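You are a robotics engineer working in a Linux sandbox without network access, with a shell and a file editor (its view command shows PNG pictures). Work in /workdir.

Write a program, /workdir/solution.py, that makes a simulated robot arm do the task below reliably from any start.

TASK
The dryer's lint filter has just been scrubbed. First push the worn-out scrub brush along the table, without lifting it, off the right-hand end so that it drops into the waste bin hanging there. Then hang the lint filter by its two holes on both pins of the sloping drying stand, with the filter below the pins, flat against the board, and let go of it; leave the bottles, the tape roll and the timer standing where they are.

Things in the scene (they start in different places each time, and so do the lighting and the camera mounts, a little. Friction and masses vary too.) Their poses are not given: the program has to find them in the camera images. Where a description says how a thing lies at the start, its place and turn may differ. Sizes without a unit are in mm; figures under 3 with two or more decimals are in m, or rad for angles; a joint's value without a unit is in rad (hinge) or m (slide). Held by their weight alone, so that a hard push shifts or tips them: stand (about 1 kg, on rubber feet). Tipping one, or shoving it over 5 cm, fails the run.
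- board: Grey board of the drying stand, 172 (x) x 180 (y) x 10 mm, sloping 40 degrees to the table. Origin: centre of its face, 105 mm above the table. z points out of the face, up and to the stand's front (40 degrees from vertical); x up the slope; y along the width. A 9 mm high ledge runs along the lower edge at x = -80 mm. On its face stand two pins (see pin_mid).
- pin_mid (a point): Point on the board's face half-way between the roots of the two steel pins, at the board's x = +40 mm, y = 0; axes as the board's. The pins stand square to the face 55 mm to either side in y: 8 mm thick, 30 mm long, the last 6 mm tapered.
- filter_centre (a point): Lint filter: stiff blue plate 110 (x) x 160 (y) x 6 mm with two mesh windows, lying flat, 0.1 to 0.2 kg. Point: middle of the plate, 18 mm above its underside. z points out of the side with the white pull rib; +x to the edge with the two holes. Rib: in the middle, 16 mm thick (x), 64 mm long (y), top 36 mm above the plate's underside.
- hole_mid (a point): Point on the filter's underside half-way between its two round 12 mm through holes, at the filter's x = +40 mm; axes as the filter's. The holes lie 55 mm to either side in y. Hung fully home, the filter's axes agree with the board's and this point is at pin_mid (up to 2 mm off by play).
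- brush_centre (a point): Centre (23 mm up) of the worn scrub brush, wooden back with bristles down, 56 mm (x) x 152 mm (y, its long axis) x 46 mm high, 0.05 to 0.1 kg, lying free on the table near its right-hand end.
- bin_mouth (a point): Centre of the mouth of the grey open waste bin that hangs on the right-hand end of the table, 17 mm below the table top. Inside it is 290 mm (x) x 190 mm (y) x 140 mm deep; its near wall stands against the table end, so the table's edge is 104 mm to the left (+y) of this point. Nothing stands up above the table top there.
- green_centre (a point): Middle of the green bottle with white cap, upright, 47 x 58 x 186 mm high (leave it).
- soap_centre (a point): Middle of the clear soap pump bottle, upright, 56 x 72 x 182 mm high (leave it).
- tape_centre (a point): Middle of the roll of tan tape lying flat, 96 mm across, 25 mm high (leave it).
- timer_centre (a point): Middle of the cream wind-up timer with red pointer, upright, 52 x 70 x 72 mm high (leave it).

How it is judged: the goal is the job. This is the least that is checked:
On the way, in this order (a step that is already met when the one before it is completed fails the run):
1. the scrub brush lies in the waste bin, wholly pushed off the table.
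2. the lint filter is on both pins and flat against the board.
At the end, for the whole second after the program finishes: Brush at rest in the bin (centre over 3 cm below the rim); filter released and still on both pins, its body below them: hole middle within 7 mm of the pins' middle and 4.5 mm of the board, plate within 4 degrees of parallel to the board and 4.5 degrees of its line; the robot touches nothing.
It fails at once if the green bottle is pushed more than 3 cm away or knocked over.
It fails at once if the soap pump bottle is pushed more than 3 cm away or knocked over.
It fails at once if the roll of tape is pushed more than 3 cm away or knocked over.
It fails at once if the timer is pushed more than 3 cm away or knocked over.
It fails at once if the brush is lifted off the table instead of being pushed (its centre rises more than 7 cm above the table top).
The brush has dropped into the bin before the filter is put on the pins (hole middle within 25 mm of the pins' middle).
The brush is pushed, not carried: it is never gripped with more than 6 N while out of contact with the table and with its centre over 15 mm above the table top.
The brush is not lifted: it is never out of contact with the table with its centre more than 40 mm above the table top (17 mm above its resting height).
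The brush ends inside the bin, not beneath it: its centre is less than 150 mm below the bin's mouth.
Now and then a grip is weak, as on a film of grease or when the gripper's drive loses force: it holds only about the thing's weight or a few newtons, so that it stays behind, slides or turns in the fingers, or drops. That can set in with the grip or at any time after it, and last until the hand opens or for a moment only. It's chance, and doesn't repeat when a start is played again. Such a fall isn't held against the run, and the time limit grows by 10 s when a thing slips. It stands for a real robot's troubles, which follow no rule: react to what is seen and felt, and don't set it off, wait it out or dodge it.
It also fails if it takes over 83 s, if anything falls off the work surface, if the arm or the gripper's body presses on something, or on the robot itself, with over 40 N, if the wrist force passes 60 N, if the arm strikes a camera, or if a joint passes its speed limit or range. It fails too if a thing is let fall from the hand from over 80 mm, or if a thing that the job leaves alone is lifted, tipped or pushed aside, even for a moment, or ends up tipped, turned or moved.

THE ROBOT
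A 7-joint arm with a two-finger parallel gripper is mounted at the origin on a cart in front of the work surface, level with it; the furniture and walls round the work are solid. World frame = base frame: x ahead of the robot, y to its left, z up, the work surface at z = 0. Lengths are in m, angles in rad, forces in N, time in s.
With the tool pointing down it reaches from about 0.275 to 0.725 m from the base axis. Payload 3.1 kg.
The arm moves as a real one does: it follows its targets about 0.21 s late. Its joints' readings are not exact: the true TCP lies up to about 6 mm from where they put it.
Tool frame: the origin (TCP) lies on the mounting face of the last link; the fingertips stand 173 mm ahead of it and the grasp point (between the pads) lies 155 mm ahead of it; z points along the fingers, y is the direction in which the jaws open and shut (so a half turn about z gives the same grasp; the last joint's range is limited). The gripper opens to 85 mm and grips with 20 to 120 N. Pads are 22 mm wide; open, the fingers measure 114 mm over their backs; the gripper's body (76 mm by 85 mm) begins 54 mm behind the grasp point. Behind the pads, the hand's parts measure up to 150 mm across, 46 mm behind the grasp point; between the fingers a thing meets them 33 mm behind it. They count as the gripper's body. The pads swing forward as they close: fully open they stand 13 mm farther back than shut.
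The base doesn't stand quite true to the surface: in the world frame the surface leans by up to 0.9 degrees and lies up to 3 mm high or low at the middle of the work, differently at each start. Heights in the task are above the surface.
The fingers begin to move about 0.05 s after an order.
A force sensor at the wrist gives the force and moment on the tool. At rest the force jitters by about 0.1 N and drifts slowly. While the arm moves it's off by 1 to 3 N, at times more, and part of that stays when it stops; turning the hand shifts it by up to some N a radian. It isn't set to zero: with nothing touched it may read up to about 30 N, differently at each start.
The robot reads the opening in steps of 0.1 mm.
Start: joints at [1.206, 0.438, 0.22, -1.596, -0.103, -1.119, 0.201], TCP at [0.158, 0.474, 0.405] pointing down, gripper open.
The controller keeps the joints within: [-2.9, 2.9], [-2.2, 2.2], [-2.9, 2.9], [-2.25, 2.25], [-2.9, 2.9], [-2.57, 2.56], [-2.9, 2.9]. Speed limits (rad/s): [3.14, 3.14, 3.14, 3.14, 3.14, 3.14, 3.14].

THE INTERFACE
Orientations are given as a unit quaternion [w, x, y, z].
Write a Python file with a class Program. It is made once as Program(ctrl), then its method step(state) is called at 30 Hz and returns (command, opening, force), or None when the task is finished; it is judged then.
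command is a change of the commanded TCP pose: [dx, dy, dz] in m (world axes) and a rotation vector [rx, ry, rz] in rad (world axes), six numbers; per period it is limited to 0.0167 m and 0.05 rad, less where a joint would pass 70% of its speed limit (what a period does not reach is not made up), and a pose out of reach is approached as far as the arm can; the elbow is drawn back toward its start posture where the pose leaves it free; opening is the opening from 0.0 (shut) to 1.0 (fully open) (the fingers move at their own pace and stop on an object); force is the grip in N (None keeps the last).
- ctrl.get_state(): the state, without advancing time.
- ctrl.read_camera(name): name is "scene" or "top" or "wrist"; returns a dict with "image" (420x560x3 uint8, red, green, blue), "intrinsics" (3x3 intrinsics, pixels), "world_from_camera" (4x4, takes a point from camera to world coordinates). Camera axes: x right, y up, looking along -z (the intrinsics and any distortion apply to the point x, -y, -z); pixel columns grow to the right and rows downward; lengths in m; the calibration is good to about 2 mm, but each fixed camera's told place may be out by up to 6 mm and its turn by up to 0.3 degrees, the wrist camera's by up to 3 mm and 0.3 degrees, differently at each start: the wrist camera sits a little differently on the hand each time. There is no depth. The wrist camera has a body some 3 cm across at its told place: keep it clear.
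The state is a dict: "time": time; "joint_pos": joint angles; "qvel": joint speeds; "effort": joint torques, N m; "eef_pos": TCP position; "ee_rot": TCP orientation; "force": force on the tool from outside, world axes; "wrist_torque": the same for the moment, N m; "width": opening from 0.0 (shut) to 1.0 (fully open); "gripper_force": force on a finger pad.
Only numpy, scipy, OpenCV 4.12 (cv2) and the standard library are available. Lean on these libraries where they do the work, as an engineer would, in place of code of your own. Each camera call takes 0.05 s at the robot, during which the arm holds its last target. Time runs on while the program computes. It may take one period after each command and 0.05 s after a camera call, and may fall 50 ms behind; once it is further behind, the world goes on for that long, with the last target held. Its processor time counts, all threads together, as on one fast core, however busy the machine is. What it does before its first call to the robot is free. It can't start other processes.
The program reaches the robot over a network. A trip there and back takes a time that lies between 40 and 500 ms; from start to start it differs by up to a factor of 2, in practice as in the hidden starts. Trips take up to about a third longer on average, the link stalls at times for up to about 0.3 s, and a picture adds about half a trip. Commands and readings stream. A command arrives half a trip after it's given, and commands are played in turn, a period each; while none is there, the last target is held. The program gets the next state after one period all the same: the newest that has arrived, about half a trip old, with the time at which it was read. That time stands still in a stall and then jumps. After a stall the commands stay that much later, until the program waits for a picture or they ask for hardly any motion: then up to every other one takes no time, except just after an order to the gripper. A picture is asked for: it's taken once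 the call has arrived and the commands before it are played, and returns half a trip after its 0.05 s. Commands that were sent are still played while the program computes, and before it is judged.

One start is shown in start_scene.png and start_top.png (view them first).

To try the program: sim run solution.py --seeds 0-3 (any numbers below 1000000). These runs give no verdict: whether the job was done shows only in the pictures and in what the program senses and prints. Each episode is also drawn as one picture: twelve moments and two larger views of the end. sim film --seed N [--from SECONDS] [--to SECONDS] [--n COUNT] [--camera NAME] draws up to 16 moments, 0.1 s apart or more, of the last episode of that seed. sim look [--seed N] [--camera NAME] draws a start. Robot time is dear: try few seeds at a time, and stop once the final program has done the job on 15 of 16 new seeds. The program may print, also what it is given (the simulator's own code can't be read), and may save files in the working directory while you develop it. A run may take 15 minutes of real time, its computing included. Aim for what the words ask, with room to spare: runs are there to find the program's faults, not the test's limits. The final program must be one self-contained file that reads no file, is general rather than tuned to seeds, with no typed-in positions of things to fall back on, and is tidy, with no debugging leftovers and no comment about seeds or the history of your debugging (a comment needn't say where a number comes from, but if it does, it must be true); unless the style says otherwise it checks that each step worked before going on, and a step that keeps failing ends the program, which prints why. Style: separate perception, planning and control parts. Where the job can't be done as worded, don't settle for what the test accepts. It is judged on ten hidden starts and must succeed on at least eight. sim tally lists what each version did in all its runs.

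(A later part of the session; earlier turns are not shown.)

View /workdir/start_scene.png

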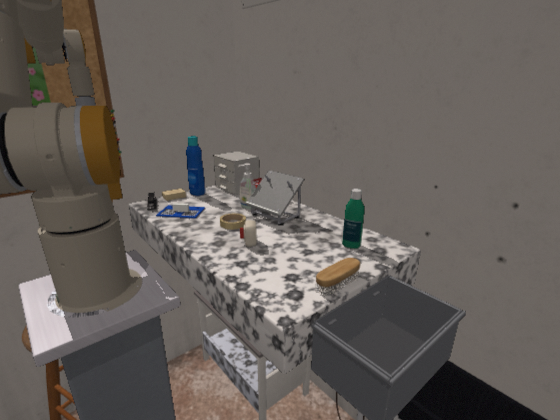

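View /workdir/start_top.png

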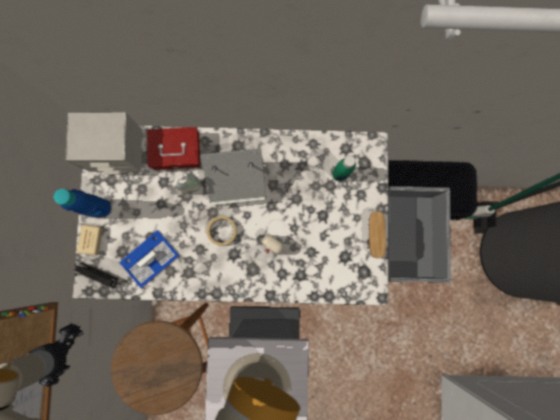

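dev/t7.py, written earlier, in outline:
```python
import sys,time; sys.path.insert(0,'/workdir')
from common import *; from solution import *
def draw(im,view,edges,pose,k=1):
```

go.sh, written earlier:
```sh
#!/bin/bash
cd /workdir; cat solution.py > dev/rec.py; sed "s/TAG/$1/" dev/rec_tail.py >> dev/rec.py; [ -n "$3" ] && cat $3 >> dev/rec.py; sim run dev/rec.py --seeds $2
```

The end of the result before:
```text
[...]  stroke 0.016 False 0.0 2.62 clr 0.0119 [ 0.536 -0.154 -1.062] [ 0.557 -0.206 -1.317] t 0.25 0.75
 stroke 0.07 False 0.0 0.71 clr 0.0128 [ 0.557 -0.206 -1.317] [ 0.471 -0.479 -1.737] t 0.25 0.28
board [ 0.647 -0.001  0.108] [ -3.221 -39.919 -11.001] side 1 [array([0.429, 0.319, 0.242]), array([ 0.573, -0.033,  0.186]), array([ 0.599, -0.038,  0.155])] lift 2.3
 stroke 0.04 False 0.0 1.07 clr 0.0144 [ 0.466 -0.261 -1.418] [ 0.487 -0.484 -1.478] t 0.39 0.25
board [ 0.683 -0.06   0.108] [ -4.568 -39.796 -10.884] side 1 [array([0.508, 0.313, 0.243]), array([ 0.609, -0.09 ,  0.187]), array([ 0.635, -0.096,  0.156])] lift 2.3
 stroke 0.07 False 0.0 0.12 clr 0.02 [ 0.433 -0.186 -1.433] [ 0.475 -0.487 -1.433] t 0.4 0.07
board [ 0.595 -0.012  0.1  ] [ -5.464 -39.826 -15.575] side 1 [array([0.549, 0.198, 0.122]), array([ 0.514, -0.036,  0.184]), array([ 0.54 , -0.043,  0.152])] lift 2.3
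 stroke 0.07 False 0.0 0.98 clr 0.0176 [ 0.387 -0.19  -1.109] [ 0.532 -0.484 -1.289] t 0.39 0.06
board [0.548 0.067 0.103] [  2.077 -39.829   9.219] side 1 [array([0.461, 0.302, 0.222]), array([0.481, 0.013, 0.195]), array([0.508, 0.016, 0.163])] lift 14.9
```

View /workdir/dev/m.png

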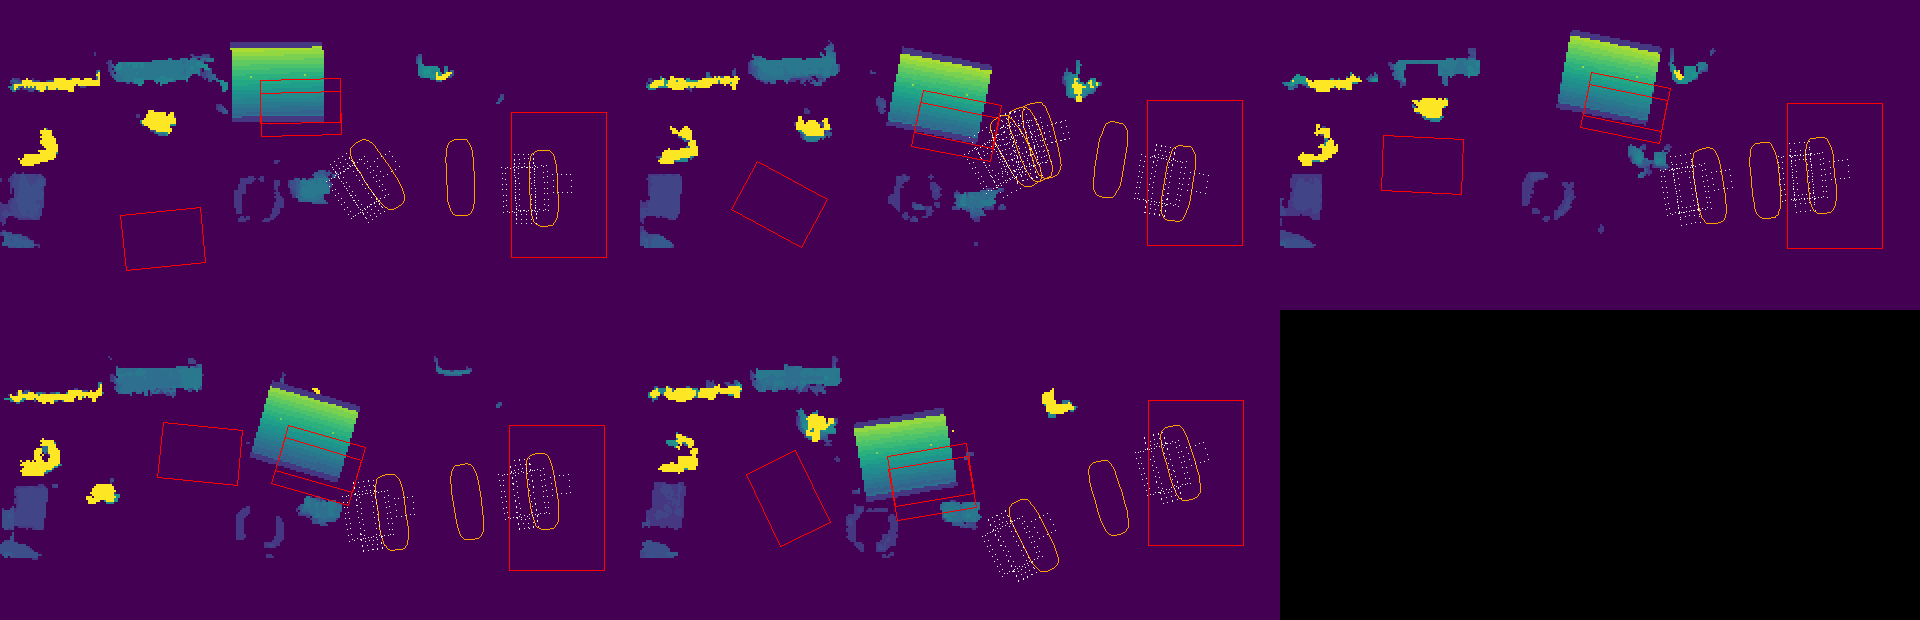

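```bash
cd /workdir; time dev/go.sh r1 2-3
```

```text
seed 2: ran (58.37 s, 0.25 s of it while the program computed)
  peaks (forces smoothed over 0.04 s; joint_speed as a share of its limit): {'wrist_N': 21.88, 'joint_speed': 0.48}
  printed:
    [ 31.9 s] the brush is in the bin
    [ 53.9 s] seated [0.0014 0.0021 0.0007]
    [ 56.8 s] holes 1.6 mm off the pins, 1.8 mm over the board, plate tilted 0.2 degrees
    [ 56.8 s] done: the brush is in the bin and the filter hangs on both pins
    /workdir/data/r1_218416682.pkl
seed 3: ran (48.57 s, 0.23 s of it while the program computed)
  peaks (forces smoothed over 0.04 s; joint_speed as a share of its limit): {'wrist_N': 20.84, 'joint_speed': 0.43}
  printed:
    [ 22.8 s] the brush is in the bin
    [ 44.5 s] seated [0.0015 0.     0.0072]
    [ 47.0 s] holes 1.5 mm off the pins, 0.1 mm over the board, plate tilted 0.7 degrees
    [ 47.0 s] done: the brush is in the bin and the filter hangs on both pins
    /workdir/data/r1_218394638.pkl
seed 2 drawn, picture: /workdir/pics/film_27_2.png
seed 3 drawn, picture: /workdir/pics/film_27_3.png
2 run

real	2m25.890s
user	0m0.084s
sys	0m0.038s
```

View /workdir/pics/film_27_2.png

```bash
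cd /workdir/dev; cat > show.py <<'E'
from t7 import *
from scipy.spatial.transform import Rotation
import matplotlib
E
python3 -c "import matplotlib" ; cat > show.py <<'E'
from t7 import *
d=load(sys.argv[1])[0];ims=[]
for p in d['pics'][int(sys.argv[2]):]:
    im=p['image'].copy();cv2.putText(im,'%.1f'%p['st']['time'],(5,20),0,.6,(255,255,0),2);ims.append(im)
grid(ims,4)
E
cat > tr.py <<'E'
from t7 import *
d=load(sys.argv[1])[0];a,b,k=float(sys.argv[2]),float(sys.argv[3]),int(sys.argv[4]);f0=None
for st,T,o in d['log'][::k]:
    if a<=st['time']<=b:
        f0=st['force'] if f0 is None else f0
        print('%.2f'%st['time'],np.round(st['eef_pos']*1000,1),'err',np.round((T[:3,3]-st['eef_pos'])*1000,1),'F',np.round(st['force']-f0,1),'w %.1f g %.1f'%(st['width']*85,st['gripper_force']),np.round(st['joint_pos'],2))
E
python3 show.py r1_218416682.pkl 4; python3 tr.py r1_218416682.pkl 0 58 10
```

View /workdir/dev/m.png

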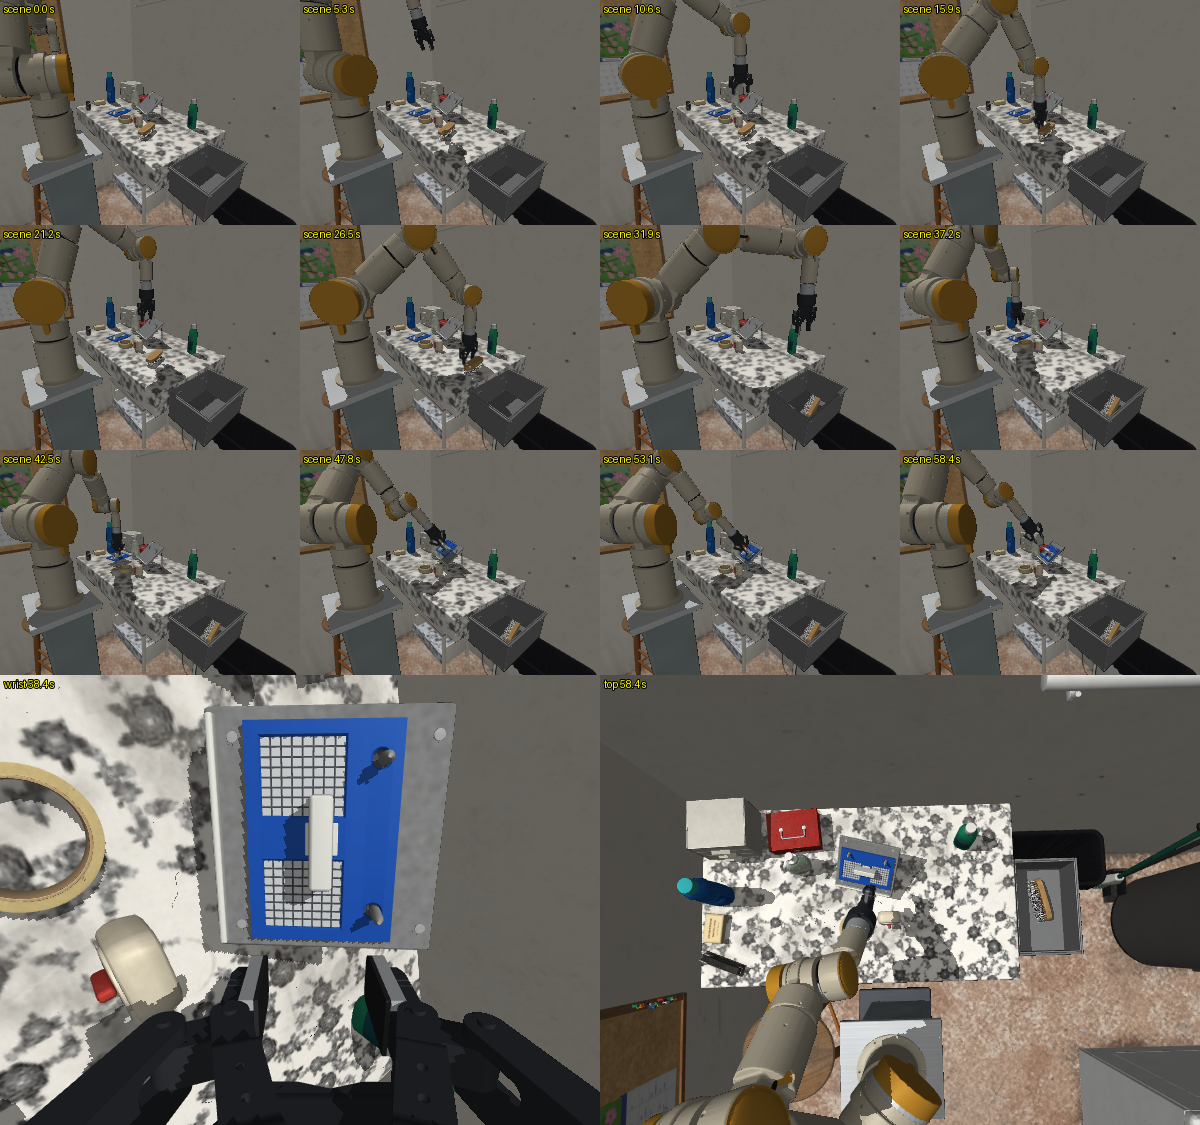

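```text
0.00 [157.1 474.9 400.8] err [ 0.1 -0.1  0.1] F [0. 0. 0.] w 84.9 g 0.0 [ 1.21  0.45  0.22 -1.6  -0.1  -1.12  0.2 ]
0.55 [158.3 474.  402.5] err [ 38.9 -41.3  38.5] F [-0.7  0.9 -1.2] w 84.9 g 0.0 [ 1.21  0.44  0.22 -1.6  -0.1  -1.12  0.21]
0.88 [198.8 433.7 447.1] err [ 55.6 -61.3  50.2] F [ 1.2 -0.4  0.5] w 84.9 g 0.0 [ 1.18  0.36  0.13 -1.6  -0.11 -1.17  0.34]
1.23 [257.9 370.2 503.8] err [ 54.  -58.   48.8] F [-1.  -1.3  0.3] w 84.9 g 0.0 [ 1.12  0.27  0.02 -1.57 -0.15 -1.24  0.53]
1.55 [314.  311.7 557.6] err [ 51.4 -55.5  45.3] F [-0.1 -0.  -0.9] w 84.9 g 0.0 [ 1.03  0.22 -0.06 -1.5  -0.18 -1.29  0.68]
1.88 [362.1 260.8 603. ] err [ 7.5 -8.9  3.8] F [ 0.2 -1.3  1.1] w 84.9 g 0.0 [ 0.92  0.21 -0.11 -1.4  -0.2  -1.33  0.8 ]
2.22 [369.4 252.2 610. ] err [ 0.2 -0.3 -3.2] F [-0.8 -0.3 -0.2] w 84.9 g 0.0 [ 0.88  0.2  -0.09 -1.39 -0.21 -1.34  0.82]
2.55 [370.4 251.9 611.7] err [-0.8 -0.  -4.9] F [-0.8 -0.5 -0.4] w 84.9 g 0.0 [ 0.86  0.19 -0.07 -1.39 -0.22 -1.34  0.83]
3.06 [370.2 251.5 610.8] err [ -0.1 -13.1  -0.6] F [-0.7 -0.7  0. ] w 84.9 g 0.0 [ 0.84  0.18 -0.04 -1.41 -0.23 -1.34  0.83]
3.40 [369.6 225.2 609. ] err [ -0.  -43.3  -2.2] F [-0.5  0.  -0.1] w 84.9 g 0.0 [ 0.8   0.15 -0.05 -1.45 -0.22 -1.32  0.78]
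3.73 [369.5 184.5 607.3] err [ 0.1 -2.6 -0.5] F [-1.  -0.6  0.1] w 84.9 g 0.0 [ 0.75  0.1  -0.07 -1.5  -0.19 -1.3   0.7 ]
4.06 [369.5 182.  606.4] err [ 0.  -0.2  0. ] F [-0.4 -0.5  0.1] w 84.9 g 0.0 [ 0.73  0.09 -0.06 -1.51 -0.19 -1.3   0.7 ]
4.57 [369.6 177.7 606.3] err [ -0.  -72.6   0.2] F [-0.1  0.8 -0.2] w 84.9 g 0.0 [ 0.7   0.08 -0.04 -1.52 -0.19 -1.29  0.69]
4.73 [370.  147.  606.7] err [  -0.4 -151.7    0. ] F [0.3 0.1 1. ] w 84.9 g 0.0 [ 0.66  0.06 -0.07 -1.55 -0.17 -1.28  0.61]
5.22 [369.3  28.2 605.3] err [  0.3 -66.1   1.5] F [-0.4 -0.1 -1.7] w 84.9 g 0.0 [ 0.47  0.02 -0.2  -1.57 -0.08 -1.26  0.27]
5.55 [367.4 -33.4 607.4] err [ 2.2 -4.5 -0.7] F [-0.9 -0.5 -0.1] w 84.9 g 0.0 [ 0.32  0.02 -0.25 -1.55 -0.02 -1.26  0.08]
5.88 [370.4 -37.4 607.3] err [-0.8 -0.5 -0.5] F [-0.5 -0.9  0.1] w 84.9 g 0.0 [ 0.27  0.02 -0.22 -1.55 -0.01 -1.26  0.06]
6.22 [370.4 -37.5 606.4] err [-0.8 -0.4  0.4] F [-0.4 -0.6 -0.1] w 84.9 g 0.0 [ 0.24  0.02 -0.19 -1.55 -0.01 -1.26  0.06]
6.87 [369.6 -38.1 606.9] err [  0.2 -12.8  -0.2] F [-0.5 -0.6 -0. ] w 84.9 g 0.0 [ 0.19 -0.   -0.14 -1.57 -0.02 -1.26  0.06]
7.20 [367.8 -62.  607.5] err [  1.8 -45.9  -0.7] F [-0.7 -0.1 -0.1] w 84.9 g 0.0 [ 0.12  0.01 -0.15 -1.55  0.01 -1.27 -0.03]
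7.53 [ 367.3 -105.6  607.1] err [ 2.3 -2.3 -0.4] F [-0.3 -0.9  0.3] w 84.9 g 0.0 [ 0.01  0.04 -0.17 -1.51  0.05 -1.28 -0.17]
7.85 [ 370.  -107.9  607. ] err [-0.4  0.1 -0.2] F [-0.9 -0.6 -0.3] w 84.9 g 0.0 [-0.03  0.04 -0.14 -1.51  0.06 -1.28 -0.18]
8.19 [ 370.1 -108.   606.6] err [-0.5  0.1  0.2] F [-0.4 -0.5 -0.1] w 84.9 g 0.0 [-0.06  0.03 -0.12 -1.52  0.06 -1.28 -0.18]
8.83 [ 369.4 -108.3  606.9] err [  3.5   1.  -12.3] F [-0.5 -0.9 -0. ] w 84.9 g 0.0 [-0.09  0.02 -0.08 -1.53  0.05 -1.28 -0.18]
9.16 [ 371.3 -107.2  593. ] err [ 17.1   2.8 -56.2] F [-0.6 -1.4 -0.1] w 84.9 g 0.0 [-0.09  0.03 -0.07 -1.56  0.05 -1.27 -0.04]
9.49 [ 385.9 -107.1  538.3] err [ 18.2   5.6 -61. ] F [-0.7 -1.1 -0.4] w 84.9 g 0.0 [-0.09  0.11 -0.06 -1.64  0.04 -1.19  0.36]
9.84 [ 403.  -102.8  478.2] err [ 17.1   4.1 -61.5] F [-1.  -0.4 -1.2] w 84.9 g 0.0 [-0.07  0.22 -0.07 -1.69  0.04 -1.11  0.78]
10.16 [ 415.9 -101.8  432.9] err [ 12.2   4.5 -46.9] F [-1.1  0.2  0.5] w 84.9 g 0.0 [-0.05  0.32 -0.09 -1.7   0.04 -1.06  1.12]
10.50 [ 426.  -100.   391.1] err [ 2.   2.7 -5.1] F [-1.3 -0.1 -0.3] w 84.9 g 0.0 [-0.04  0.42 -0.1  -1.71  0.05 -1.02  1.39]
10.83 [427.7 -96.7 386.2] err [ 0.3 -0.5 -0.2] F [-1.2 -0.3  0.1] w 84.9 g 0.0 [-0.04  0.42 -0.08 -1.72  0.04 -1.01  1.43]
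11.17 [427.7 -97.6 384.9] err [0.3 0.4 1.1] F [-1.1  0.2  0.1] w 84.9 g 0.0 [-0.06  0.42 -0.05 -1.72  0.03 -1.    1.45]
11.84 [427.7 -97.8 386.1] err [-1.4  0.6  0.8] F [-1.   0.1  0. ] w 84.9 g 0.0 [-0.09  0.4  -0.02 -1.74  0.01 -1.    1.46]
12.19 [424.5 -96.4 388.5] err [-12.9   4.3   9.8] F [-0.4 -0.3 -0. ] w 42.5 g 0.0 [-0.1   0.39  0.   -1.76 -0.   -1.    1.39]
12.53 [413.7 -92.7 398.3] err [ -2.8   0.8 -23.7] F [-0.9 -0.5 -0.1] w 16.1 g 0.0 [-0.13  0.33  0.05 -1.8  -0.02 -1.    1.18]
12.86 [411.7 -92.4 370.6] err [ -0.7   0.5 -75.8] F [-1.   0.9  0.9] w 16.1 g 0.0 [-0.14  0.36  0.06 -1.85 -0.03 -0.92  1.15]
13.20 [412.8 -93.2 291.6] err [ -1.8   1.3 -52.7] F [-0.6 -0.5 -0.4] w 16.1 g 0.0 [-0.14  0.5   0.05 -1.94 -0.04 -0.69  1.15]
13.52 [411.6 -93.1 244.6] err [-0.7  1.2 -5.8] F [-1.2 -0.1 -0.4] w 16.1 g 0.0 [-0.13  0.6   0.05 -1.98 -0.05 -0.57  1.16]
13.86 [411.4 -91.9 239.9] err [-0.4  0.  -1.1] F [-0.7 -0.3 -0.3] w 16.1 g 0.0 [-0.12  0.61  0.04 -1.98 -0.05 -0.55  1.16]
14.19 [411.1 -91.9 239.1] err [ 0.  0. -1.] F [-0.8  0.   0. ] w 16.1 g 0.0 [-0.12  0.61  0.04 -1.98 -0.05 -0.55  1.16]
14.51 [411.2 -92.  236.8] err [ -0.1   0.2 -13.7] F [-0.9 -0.2  0. ] w 16.1 g 0.0 [-0.12  0.62  0.04 -1.98 -0.05 -0.54  1.16]
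14.86 [411.  -91.9 221.8] err [  0.1  -0.  -14.8] F [-1.1  0.1  0.1] w 16.1 g 0.0 [-0.12  0.65  0.04 -1.99 -0.05 -0.5   1.16]
15.18 [410.9 -91.9 206.2] err [  0.    0.  -14.3] F [-1.3  0.3  0.1] w 16.1 g 0.0 [-0.12  0.69  0.04 -1.99 -0.05 -0.46  1.17]
15.53 [410.7 -91.9 192.3] err [ 2.2 -5.  -1.5] F [-1.4  0.  -0.1] w 16.1 g 0.0 [-0.12  0.72  0.03 -1.99 -0.05 -0.43  1.17]
15.86 [412.9 -98.1 190.6] err [  9.  -22.7   0.2] F [-0.7  0.2  0.5] w 16.1 g 0.0 [-0.13  0.73  0.03 -1.98 -0.06 -0.43  1.15]
16.20 [ 422.3 -122.9  190.5] err [  8.8 -22.    0.3] F [-1.  -0.1 -0.2] w 16.1 g 0.1 [-0.19  0.74  0.05 -1.94 -0.07 -0.46  1.11]
16.52 [ 431.1 -145.8  190.4] err [ 3.5 -8.5  0.4] F [-0.9 -0.6 -0.3] w 16.1 g 0.1 [-0.25  0.76  0.06 -1.89 -0.09 -0.5   1.08]
16.79 [ 433.9 -153.2  190.4] err [-2.   6.2  0.6] F [-1.  -0.5 -0.3] w 16.1 g 0.0 [-0.27  0.76  0.07 -1.88 -0.09 -0.51  1.07]
17.19 [ 431.7 -147.6  189.3] err [ 0.2  0.5 78.2] F [-1.6 -0.1 -0.9] w 16.1 g 0.0 [-0.26  0.76  0.06 -1.89 -0.09 -0.5   1.08]
17.53 [ 430.2 -145.6  253.6] err [  1.7  -1.5 122.2] F [-0.4  0.8 -0. ] w 16.1 g 0.0 [-0.26  0.62  0.07 -1.87 -0.07 -0.66  1.07]
17.87 [ 431.3 -145.9  358.3] err [ 2.1 -1.2 40.5] F [-1.1  0.3  1.2] w 16.1 g 0.0 [-0.28  0.44  0.1  -1.77 -0.06 -0.94  1.05]
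18.19 [ 432.1 -145.9  395.3] err [18.7 -1.8  3.5] F [-0.8 -0.2 -0.5] w 16.1 g 0.0 [-0.29  0.39  0.11 -1.72 -0.05 -1.04  1.08]
18.52 [ 446.4 -148.4  399.8] err [ 5.2  0.7 -1. ] F [-0.7  0.8 -1.1] w 16.1 g 0.0 [-0.27  0.42  0.09 -1.66 -0.04 -1.07  1.33]
18.86 [ 449.9 -148.5  399.3] err [ 1.7  0.8 -0.5] F [-1.   0.4  0.1] w 16.1 g 0.0 [-0.27  0.43  0.09 -1.64 -0.04 -1.07  1.4 ]
19.19 [ 452.4 -145.9  398.7] err [-0.9 -1.8  0.1] F [-1.2  0.3 -0.2] w 16.1 g 0.0 [-0.27  0.43  0.1  -1.64 -0.05 -1.07  1.41]
19.52 [ 452.2 -147.7  397.8] err [-0.7 -0.   1. ] F [-0.9  0.2 -0.1] w 16.1 g 0.0 [-0.28  0.43  0.11 -1.65 -0.05 -1.07  1.41]
19.85 [ 451.5 -147.8  398. ] err [0.1 0.1 0.8] F [-1.2 -0.  -0.1] w 16.1 g 0.0 [-0.28  0.42  0.12 -1.65 -0.05 -1.07  1.42]
20.50 [ 451.2 -147.8  398.5] err [-4.2  2.2 -1.9] F [-1.   0.3 -0.3] w 21.9 g 0.0 [-0.29  0.42  0.13 -1.66 -0.06 -1.07  1.42]
20.83 [ 444.4 -144.2  395.7] err [-11.5   5.9  -4.7] F [-1.4  0.1  0.1] w 69.5 g 0.0 [-0.31  0.4   0.15 -1.7  -0.07 -1.05  1.3 ]
21.17 [ 433.6 -138.8  391.5] err [ -0.8   0.6 -40.5] F [-1.5 -0.1  0.7] w 70.0 g 0.0 [-0.32  0.37  0.18 -1.76 -0.08 -1.02  1.11]
21.50 [ 434.  -140.1  348.4] err [ -1.1   1.9 -77.4] F [-0.4  0.3 -0.2] w 70.0 g 0.0 [-0.32  0.43  0.17 -1.82 -0.09 -0.89  1.1 ]
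21.83 [ 434.6 -140.1  270.5] err [ -1.8   1.9 -39.5] F [-0.2 -1.3 -0.7] w 70.0 g 0.0 [-0.3   0.57  0.14 -1.89 -0.12 -0.68  1.12]
22.18 [ 433.7 -139.3  234.7] err [-0.8  1.1 -3.7] F [-0.9  0.1  0.4] w 70.0 g 0.0 [-0.28  0.64  0.12 -1.91 -0.13 -0.59  1.13]
22.50 [ 433.2 -138.6  231.8] err [-0.4  0.4 -0.8] F [-1.3 -0.4 -0.1] w 70.0 g 0.0 [-0.27  0.65  0.11 -1.91 -0.13 -0.59  1.13]
22.83 [ 432.2 -138.1  230.9] err [ 0.7 -0.1  0.1] F [-1.4 -0.1 -0.1] w 70.0 g 0.0 [-0.27  0.65  0.11 -1.91 -0.12 -0.59  1.12]
23.17 [ 432.5 -138.1  230.9] err [-0.5  0.1 -6.8] F [-1.  -0.3  0.3] w 70.0 g 0.0 [-0.27  0.66  0.11 -1.91 -0.12 -0.59  1.12]
23.50 [ 433.3 -138.2  223.1] err [ -1.    0.1 -15.4] F [-1.4 -0.3  0.7] w 70.0 g 0.0 [-0.26  0.67  0.1  -1.9  -0.12 -0.57  1.12]
23.83 [ 434.2 -138.2  207.3] err [ -1.5   0.  -16.1] F [-0.8 -0.3  0.6] w 70.0 g 0.0 [-0.26  0.71  0.09 -1.9  -0.12 -0.53  1.12]
24.16 [ 434.4 -138.4  191.5] err [-1.6  0.2 -8.5] F [-0.9  0.  -0.1] w 70.0 g 0.0 [-0.25  0.75  0.08 -1.9  -0.12 -0.49  1.12]
24.50 [ 433.6 -138.7  183.8] err [  8.7 -15.1  -0.8] F [-1.  -0.5  0.2] w 70.0 g 0.0 [-0.25  0.77  0.08 -1.9  -0.12 -0.48  1.12]
24.84 [ 444.9 -153.7  183.3] err [  6.5 -24.4  -0.3] F [-1.3  0.8  0. ] w 70.0 g 0.1 [-0.26  0.79  0.07 -1.84 -0.1  -0.51  1.17]
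25.06 [ 450.4 -169.6  183.2] err [  5.9 -34.7  -0.2] F [-1.3  0.7 -0.5] w 70.0 g 0.1 [-0.29  0.8   0.06 -1.8  -0.09 -0.54  1.2 ]
25.51 [ 456.2 -198.5  183.4] err [  5.2 -31.9  -0.4] F [-1.4  0.3  0.4] w 70.0 g 0.1 [-0.36  0.82  0.08 -1.75 -0.11 -0.57  1.17]
25.83 [ 460.9 -223.5  183.3] err [  5.4 -33.1  -0.3] F [-1.2  0.3 -0.1] w 70.0 g 0.1 [-0.41  0.83  0.1  -1.71 -0.13 -0.6   1.14]
26.17 [ 466.  -249.4  183.3] err [  5.3 -33.2  -0.3] F [-1.1  0.  -0.5] w 70.0 g 0.1 [-0.47  0.85  0.12 -1.66 -0.15 -0.64  1.11]
26.37 [ 469.  -265.1  183.3] err [  7.3 -43.7  -0.3] F [-1.2  0.3 -0.7] w 70.0 g 0.1 [-0.5   0.86  0.13 -1.62 -0.16 -0.67  1.1 ]
26.83 [ 475.8 -300.6  183.2] err [  5.5 -34.4  -0.2] F [-1.2  0.4  0.1] w 70.0 g 0.1 [-0.57  0.89  0.16 -1.54 -0.19 -0.72  1.06]
27.17 [ 480.8 -326.5  183.2] err [  5.5 -34.5  -0.2] F [-0.8  0.2 -0.1] w 70.0 g 0.1 [-0.62  0.92  0.19 -1.48 -0.22 -0.77  1.04]
27.50 [ 485.8 -352.6  183.2] err [  5.5 -34.6  -0.2] F [-0.8  0.4 -0.2] w 70.0 g 0.1 [-0.66  0.94  0.22 -1.41 -0.24 -0.82  1.01]
27.83 [ 490.8 -378.8  183.3] err [  5.5 -34.5  -0.3] F [-1.8 -0.3 -0.1] w 70.0 g 0.1 [-0.71  0.97  0.25 -1.33 -0.27 -0.87  0.99]
28.17 [ 495.9 -404.9  183.2] err [  5.4 -34.3  -0.2] F [-1.3  0.1 -0.2] w 70.0 g 0.0 [-0.75  1.01  0.28 -1.24 -0.29 -0.93  0.97]
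28.50 [ 500.9 -431.   183.2] err [  1.1 -11.9  -0.2] F [-0.8  0.2 -0. ] w 70.0 g 0.0 [-0.78  1.04  0.32 -1.15 -0.33 -0.99  0.94]
28.83 [ 502.9 -443.4  183.1] err [-2.1  6.5  3.4] F [-1.   0.2  0.3] w 70.0 g 0.0 [-0.8   1.06  0.34 -1.1  -0.34 -1.02  0.93]
29.17 [ 500.  -439.4  182.2] err [ 0.8  2.5 99.3] F [-1.6 -0.2 -0.5] w 70.0 g 0.0 [-0.8   1.06  0.34 -1.13 -0.34 -1.01  0.94]
29.50 [ 502.1 -435.2  247. ] err [ -1.3  -1.6 136. ] F [0.5 0.7 0. ] w 70.0 g 0.0 [-0.8   0.96  0.35 -1.12 -0.32 -1.12  0.93]
29.84 [ 503.9 -435.1  355.1] err [ 0.4 -3.5 35.9] F [-1.7 -0.5  0.1] w 70.0 g 0.0 [-0.81  0.84  0.41 -1.01 -0.31 -1.34  0.92]
30.17 [ 503.8 -435.5  390.1] err [ 5.4 -5.5  0.9] F [-1.9  0.9 -0.7] w 70.0 g 0.0 [-0.82  0.82  0.43 -0.94 -0.31 -1.43  0.95]
30.50 [ 507.  -442.8  394.3] err [ 2.2  1.8 -3.3] F [-1.4 -0.1  0. ] w 70.0 g 0.0 [-0.82  0.84  0.43 -0.89 -0.32 -1.46  1.08]
30.63 [ 508.7 -442.1  392.9] err [ 0.5  1.  -1.9] F [-1.5  0.1 -0.1] w 70.0 g 0.0 [-0.82  0.84  0.44 -0.89 -0.32 -1.47  1.09]
31.17 [ 512.1 -440.1  392.1] err [-2.9 -0.9 -1.1] F [-1.1 -0.1 -0.1] w 70.0 g 0.0 [-0.82  0.84  0.45 -0.89 -0.33 -1.47  1.1 ]
31.50 [ 510.9 -440.9  390.3] err [-1.6 -0.2  0.7] F [-1.   0.1 -0.1] w 70.0 g 0.0 [-0.82  0.84  0.46 -0.89 -0.34 -1.47  1.1 ]
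31.82 [ 510.3 -441.3  389.2] err [-1.   0.2  1.8] F [-0.9  0.4 -0.3] w 70.0 g 0.0 [-0.83  0.84  0.47 -0.9  -0.34 -1.47  1.11]
32.48 [ 509.9 -441.   391.3] err [-6.6 65.1 -1.3] F [-1.  -0.1  0. ] w 57.0 g 0.0 [-0.83  0.84  0.47 -0.9  -0.35 -1.47  1.11]
32.88 [ 502.8 -384.5  392.8] err [-11.  117.6  -1.5] F [-2.1 -0.5 -0.6] w 42.0 g 0.0 [-0.79  0.72  0.43 -1.14 -0.29 -1.34  1.03]
33.22 [ 493.  -276.   395.7] err [-12.9 118.   -3.3] F [ 0.1 -0.8 -1. ] w 42.0 g 0.0 [-0.67  0.55  0.4  -1.44 -0.23 -1.19  0.91]
33.54 [ 480.9 -171.7  397.2] err [-12.3 122.6  -3.6] F [-2.  -0.4  0.5] w 42.0 g 0.0 [-0.52  0.42  0.41 -1.65 -0.19 -1.1   0.81]
33.87 [470.5 -65.5 398.4] err [-13.5 125.3  -3.8] F [-2.1 -0.5 -0.4] w 42.0 g 0.0 [-0.35  0.34  0.44 -1.78 -0.17 -1.05  0.75]
34.21 [459.4  46.2 399.5] err [-14.  122.6  -3.6] F [-0.2 -0.3  0.2] w 42.0 g 0.0 [-0.16  0.29  0.5  -1.85 -0.17 -1.04  0.71]
34.47 [449.6 130.5 401.1] err [-13.3 124.3  -4.4] F [-1.1 -0.7 -0.6] w 42.0 g 0.0 [-0.02  0.29  0.55 -1.84 -0.18 -1.04  0.69]
34.88 [438.2 237.3 402.6] err [-2.  18.7 -5.8] F [-0.6 -0.3  0.7] w 42.0 g 0.0 [ 0.15  0.35  0.62 -1.77 -0.23 -1.09  0.66]
35.21 [437.  253.7 399.6] err [-0.9  2.2 -2.8] F [-0.4 -0.4 -0.2] w 42.0 g 0.0 [ 0.21  0.37  0.59 -1.73 -0.23 -1.1   0.64]
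35.55 [436.3 255.7 398.9] err [-0.2  0.3 -2.1] F [-0.5 -0.8 -0.2] w 42.0 g 0.0 [ 0.25  0.38  0.54 -1.72 -0.22 -1.1   0.62]
36.14 [438.2 256.7 399.1] err [37.6 10.6 -0.2] F [-1.7 -0.7 -0.2] w 42.0 g 0.0 [ 0.28  0.4   0.49 -1.69 -0.21 -1.11  0.6 ]
36.48 [471.6 266.6 397.3] err [  5.2   1.1 -30.5] F [ 0.1 -1.1 -0.1] w 42.0 g 0.0 [ 0.28  0.48  0.5  -1.56 -0.24 -1.18  0.59]
36.80 [477.7 268.5 363.5] err [ -0.9  -0.8 -77.1] F [-0.4 -0.3 -0.1] w 42.0 g 0.0 [ 0.31  0.54  0.46 -1.58 -0.26 -1.1   0.59]
37.14 [478.3 268.9 283.8] err [ -1.5  -1.2 -60.8] F [ 0.6 -0.7 -0.2] w 42.0 g 0.0 [ 0.36  0.66  0.39 -1.64 -0.3  -0.92  0.62]
37.47 [477.1 268.6 227.8] err [-0.2 -0.8 -5.6] F [-0.3 -0.7 -1. ] w 42.0 g 0.0 [ 0.39  0.75  0.34 -1.67 -0.32 -0.8   0.64]
37.81 [476.4 267.6 222.7] err [ 0.4  0.1 -0.6] F [-0.3 -0.5 -0.1] w 42.0 g 0.0 [ 0.4   0.76  0.32 -1.67 -0.32 -0.78  0.63]
38.14 [476.4 267.6 222. ] err [-0.3 -0.2 -0.6] F [-0.3 -0.6 -0.1] w 42.0 g 0.0 [ 0.41  0.77  0.31 -1.66 -0.31 -0.78  0.63]
38.48 [476.6 267.9 222. ] err [ -0.4  -0.5 -11.7] F [-0.5 -0.7 -0.2] w 42.0 g 0.0 [ 0.42  0.77  0.3  -1.65 -0.3  -0.78  0.62]
38.80 [476.8 268.  216.3] err [ -0.4  -0.6 -18.9] F [-0.4  0.1 -0.3] w 42.0 g 0.0 [ 0.43  0.78  0.28 -1.65 -0.29 -0.76  0.61]
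39.15 [476.9 268.  203.3] err [ -0.4  -0.6 -16. ] F [-0.3 -0.3 -0.1] w 42.0 g 0.0 [ 0.44  0.81  0.27 -1.65 -0.29 -0.74  0.61]
39.48 [477.  267.9 191.3] err [-0.5 -0.5 -4.1] F [-0.4 -0.6 -0.3] w 42.0 g 0.0 [ 0.45  0.83  0.25 -1.64 -0.29 -0.71  0.6 ]
39.81 [477.2 267.9 187.8] err [0. 0. 0.] F [-0.6 -0.5  0.1] w 42.0 g 0.0 [ 0.45  0.84  0.24 -1.64 -0.28 -0.71  0.6 ]
40.14 [477.2 267.9 187.5] err [ 0.  -0.   0.3] F [-0.5 -0.7 -0.3] w 39.6 g 0.0 [ 0.46  0.84  0.23 -1.63 -0.27 -0.71  0.59]
40.83 [477.3 268.  187.6] err [-0.1 -0.1  0.7] F [-0.3 -0.8  5.3] w 15.2 g 40.1 [ 0.47  0.85  0.22 -1.63 -0.26 -0.71  0.58]
41.17 [476.8 267.9 187.8] err [ 0.7  0.3 31.5] F [ 0.2  0.6 -1.1] w 15.2 g 39.1 [ 0.47  0.85  0.22 -1.63 -0.25 -0.71  0.58]
41.48 [476.9 269.9 218.4] err [ 0.7 -1.6  9.3] F [ 0.1 -0.  -1.7] w 15.2 g 39.0 [ 0.47  0.79  0.23 -1.62 -0.24 -0.77  0.56]
41.83 [476.9 268.9 226.4] err [ 0.6 -0.6  1.4] F [-0.5 -0.8 -2.1] w 15.2 g 39.0 [ 0.47  0.78  0.23 -1.61 -0.23 -0.79  0.56]
42.35 [477.9 267.7 227.4] err [-0.8  1.5  4.8] F [-0.4 -0.6 -1.6] w 15.2 g 39.0 [ 0.47  0.78  0.22 -1.61 -0.22 -0.79  0.55]
42.68 [477.4 266.4 241.6] err [-0.3  2.8 57.4] F [-0.5 -1.8 -3.1] w 15.2 g 39.0 [ 0.47  0.75  0.22 -1.6  -0.21 -0.82  0.55]
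43.01 [477.4 268.5 304.3] err [-0.3  0.7 66.8] F [-0.  -0.9 -1.7] w 15.2 g 39.0 [ 0.46  0.66  0.25 -1.56 -0.19 -0.96  0.53]
43.34 [477.2 268.4 376.1] err [-0.1  0.8 52. ] F [-0.5  0.  -2.1] w 15.2 g 39.0 [ 0.44  0.56  0.27 -1.48 -0.16 -1.13  0.51]
43.67 [477.1 268.4 426.1] err [ -7.2 -24.7   3.9] F [-0.5  0.  -1.1] w 15.2 g 39.0 [ 0.43  0.51  0.3  -1.41 -0.16 -1.26  0.5 ]
44.01 [468.5 242.4 431.4] err [-16.5 -62.7  -2.4] F [-0.4 -2.9 -1.5] w 15.2 g 39.0 [ 0.42  0.44  0.27 -1.51 -0.19 -1.17  0.36]
44.35 [459.4 206.6 431.5] err [-23.7 -91.2  -8.9] F [-0.2  0.4 -1.9] w 15.2 g 39.0 [ 0.42  0.37  0.22 -1.67 -0.26 -1.02  0.18]
44.67 [445.5 141.6 428.9] err [-22.3 -82.5 -15.8] F [-0.4 -0.6 -2.1] w 15.2 g 39.0 [ 0.42  0.27  0.11 -1.91 -0.43 -0.75 -0.05]
45.01 [432.3  75.3 422.7] err [ -7.7 -18.7 -19.7] F [-0.2 -1.5 -3.6] w 15.2 g 39.0 [ 0.47  0.23 -0.1  -2.13 -0.79 -0.44 -0.13]
45.34 [425.6  54.8 417.3] err [  4.8   0.4 -46.4] F [-0.7  0.2 -0.7] w 15.2 g 39.1 [ 0.56  0.26 -0.29 -2.19 -1.01 -0.28 -0.07]
45.67 [428.   49.6 384.3] err [  8.2   4.2 -45.6] F [-0.5 -0.9 -1.9] w 15.2 g 39.0 [ 0.77  0.51 -0.65 -2.17 -1.14  0.01  0.1 ]
46.01 [433.9  52.9 353.6] err [  8.   -0.5 -46.7] F [-0.1 -0.3 -1.6] w 15.2 g 39.0 [ 0.88  0.75 -0.81 -2.15 -0.87  0.21 -0.03]
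46.34 [440.   53.5 324.2] err [  3.1  -1.4 -24.1] F [-0.1  0.1 -2. ] w 15.2 g 39.1 [ 0.88  0.85 -0.78 -2.14 -0.6   0.28 -0.24]
46.67 [444.1  53.4 303.5] err [-1.  -1.3 -3.4] F [ 0.   0.  -1.5] w 15.2 g 39.1 [ 0.86  0.88 -0.72 -2.12 -0.4   0.28 -0.41]
47.33 [444.   52.5 301. ] err [ 1.6  2.  -0.9] F [ 0.  -0.1 -1.3] w 15.2 g 39.0 [ 0.83  0.83 -0.64 -2.09 -0.19  0.2  -0.64]
47.67 [447.5  55.6 300. ] err [ 16.8  20.6 -10.7] F [-0.8 -0.2 -1.2] w 15.2 g 39.0 [ 0.83  0.83 -0.63 -2.07 -0.12  0.17 -0.69]
48.00 [465.8  74.5 288.7] err [ 8.7 13.4 -5.3] F [-0.1 -0.4 -2. ] w 15.2 g 39.0 [ 0.83  0.87 -0.61 -1.99 -0.04  0.12 -0.74]
48.32 [473.1  85.  283.7] err [ 1.4  2.8 -0.3] F [-0.2  0.  -1.7] w 15.2 g 39.0 [ 0.84  0.89 -0.6  -1.95  0.01  0.09 -0.77]
48.67 [473.6  86.5 282.9] err [0.9 1.4 0.5] F [-0.2 -0.3 -1.5] w 15.2 g 39.0 [ 0.84  0.89 -0.59 -1.94  0.05  0.08 -0.81]
49.18 [473.4  87.4 282.2] err [ 2.7 -0.8 -1.2] F [-0.3 -0.  -1.4] w 15.2 g 39.0 [ 0.84  0.89 -0.59 -1.93  0.09  0.07 -0.85]
49.51 [476.9  86.3 281.3] err [ 1.9  0.1 -1.9] F [ 0.1 -0.3 -2. ] w 15.2 g 39.0 [ 0.83  0.89 -0.58 -1.92  0.1   0.07 -0.87]
49.86 [478.9  85.6 280.2] err [-0.1  0.  -0.2] F [-0.2  0.3 -1.4] w 15.2 g 39.0 [ 0.82  0.89 -0.58 -1.91  0.12  0.06 -0.9 ]
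50.18 [479.   86.  280.1] err [-0.3  0.4 -0.7] F [-0.2 -0.  -1.4] w 15.2 g 39.0 [ 0.82  0.89 -0.57 -1.9   0.14  0.06 -0.92]
50.52 [479.   86.3 279.9] err [-0.1 -0.  -0.1] F [-0.2  0.  -1.2] w 15.2 g 39.0 [ 0.82  0.89 -0.57 -1.9   0.16  0.05 -0.93]
50.85 [478.9  86.4 279.7] err [-0.1 -0.1 -0.2] F [ 0.1  0.2 -1.5] w 15.2 g 39.0 [ 0.82  0.89 -0.57 -1.9   0.17  0.05 -0.95]
51.18 [478.8  86.5 279.5] err [ 0.7 -0.2 -1.2] F [-0.2  0.3 -1.3] w 15.2 g 39.0 [ 0.82  0.89 -0.57 -1.9   0.18  0.05 -0.96]
51.52 [479.1  86.8 277.7] err [ 3.4 -1.3 -5.1] F [-0.1  0.3 -1.6] w 15.2 g 39.0 [ 0.82  0.89 -0.57 -1.89  0.19  0.05 -0.97]
51.86 [482.5  85.6 271.5] err [ 3.1 -0.8 -4.7] F [-0.2  0.5 -1.4] w 15.2 g 39.0 [ 0.81  0.91 -0.57 -1.89  0.2   0.07 -0.98]
52.18 [485.6  84.9 265.9] err [ 3.1 -0.9 -4.9] F [ 0.1  0.4 -1.3] w 15.2 g 39.0 [ 0.8   0.93 -0.56 -1.88  0.22  0.08 -0.99]
52.52 [488.7  84.1 260.2] err [ 3.1 -0.8 -5. ] F [-0.2 -0.1 -1.3] w 15.2 g 39.0 [ 0.79  0.94 -0.56 -1.88  0.23  0.1  -1.  ]
52.85 [491.8  83.4 254.3] err [ 3.1 -0.9 -5. ] F [-0.6 -0.4 -1.5] w 15.2 g 39.0 [ 0.78  0.96 -0.55 -1.87  0.25  0.11 -1.01]
53.18 [495.2  82.4 249.4] err [ 0.3 -0.  -1.4] F [-5.1  1.3  8.6] w 15.2 g 40.5 [ 0.77  0.97 -0.55 -1.86  0.26  0.13 -1.02]
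53.52 [496.8  82.  248. ] err [-2.1  0.6  1.6] F [-9.7  3.3 15.6] w 15.2 g 41.7 [ 0.77  0.98 -0.54 -1.86  0.27  0.14 -1.04]
53.85 [495.8  81.6 247.2] err [0.9 0.4 0.8] F [-7.6  3.2 11.3] w 15.2 g 41.1 [ 0.77  0.98 -0.54 -1.86  0.28  0.13 -1.05]
54.35 [495.   81.4 247.4] err [ 0.8  0.2 -0.2] F [-0.2 -0.1  0.4] w 40.6 g 0.0 [ 0.77  0.97 -0.54 -1.86  0.29  0.13 -1.06]
54.68 [494.9  82.  248.9] err [-2.5  0.5  4.2] F [ 0.  -0.1  0.3] w 42.0 g 0.0 [ 0.77  0.97 -0.54 -1.85  0.3   0.12 -1.06]
55.02 [491.2  86.2 257.4] err [-14.7   0.6  23.1] F [ 0.4  0.6 -0.3] w 42.0 g 0.0 [ 0.78  0.94 -0.55 -1.86  0.3   0.09 -1.07]
55.35 [475.9  88.7 282.7] err [-4.9 -2.3  6.1] F [-0.3 -0.2  0.8] w 42.0 g 0.0 [ 0.83  0.88 -0.58 -1.88  0.28  0.02 -1.06]
55.68 [466.9  85.6 293.1] err [-23.1 -16.4  27.1] F [ 0.3  0.5 -0.6] w 42.0 g 0.0 [ 0.84  0.85 -0.59 -1.9   0.27 -0.   -1.05]
55.86 [454.3  77.3 309. ] err [-28.1 -19.2  31.5] F [-0.4 -0.   0.8] w 42.0 g 0.0 [ 0.85  0.8  -0.61 -1.93  0.25 -0.02 -1.06]
56.35 [427.4  60.6 339.7] err [-1.2 -2.5  0.8] F [-0.2 -0.6  0. ] w 42.0 g 0.0 [ 0.89  0.69 -0.65 -1.99  0.22 -0.07 -1.07]
56.69 [425.1  59.3 342. ] err [ 1.1 -1.2 -1.5] F [ 0.1  0.1 -0.2] w 42.0 g 0.0 [ 0.89  0.68 -0.66 -1.99  0.2  -0.08 -1.06]
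Traceback (most recent call last):
  File "<string>", line 1, in <module>
    import matplotlib
ModuleNotFoundError: No module named 'matplotlib'
```

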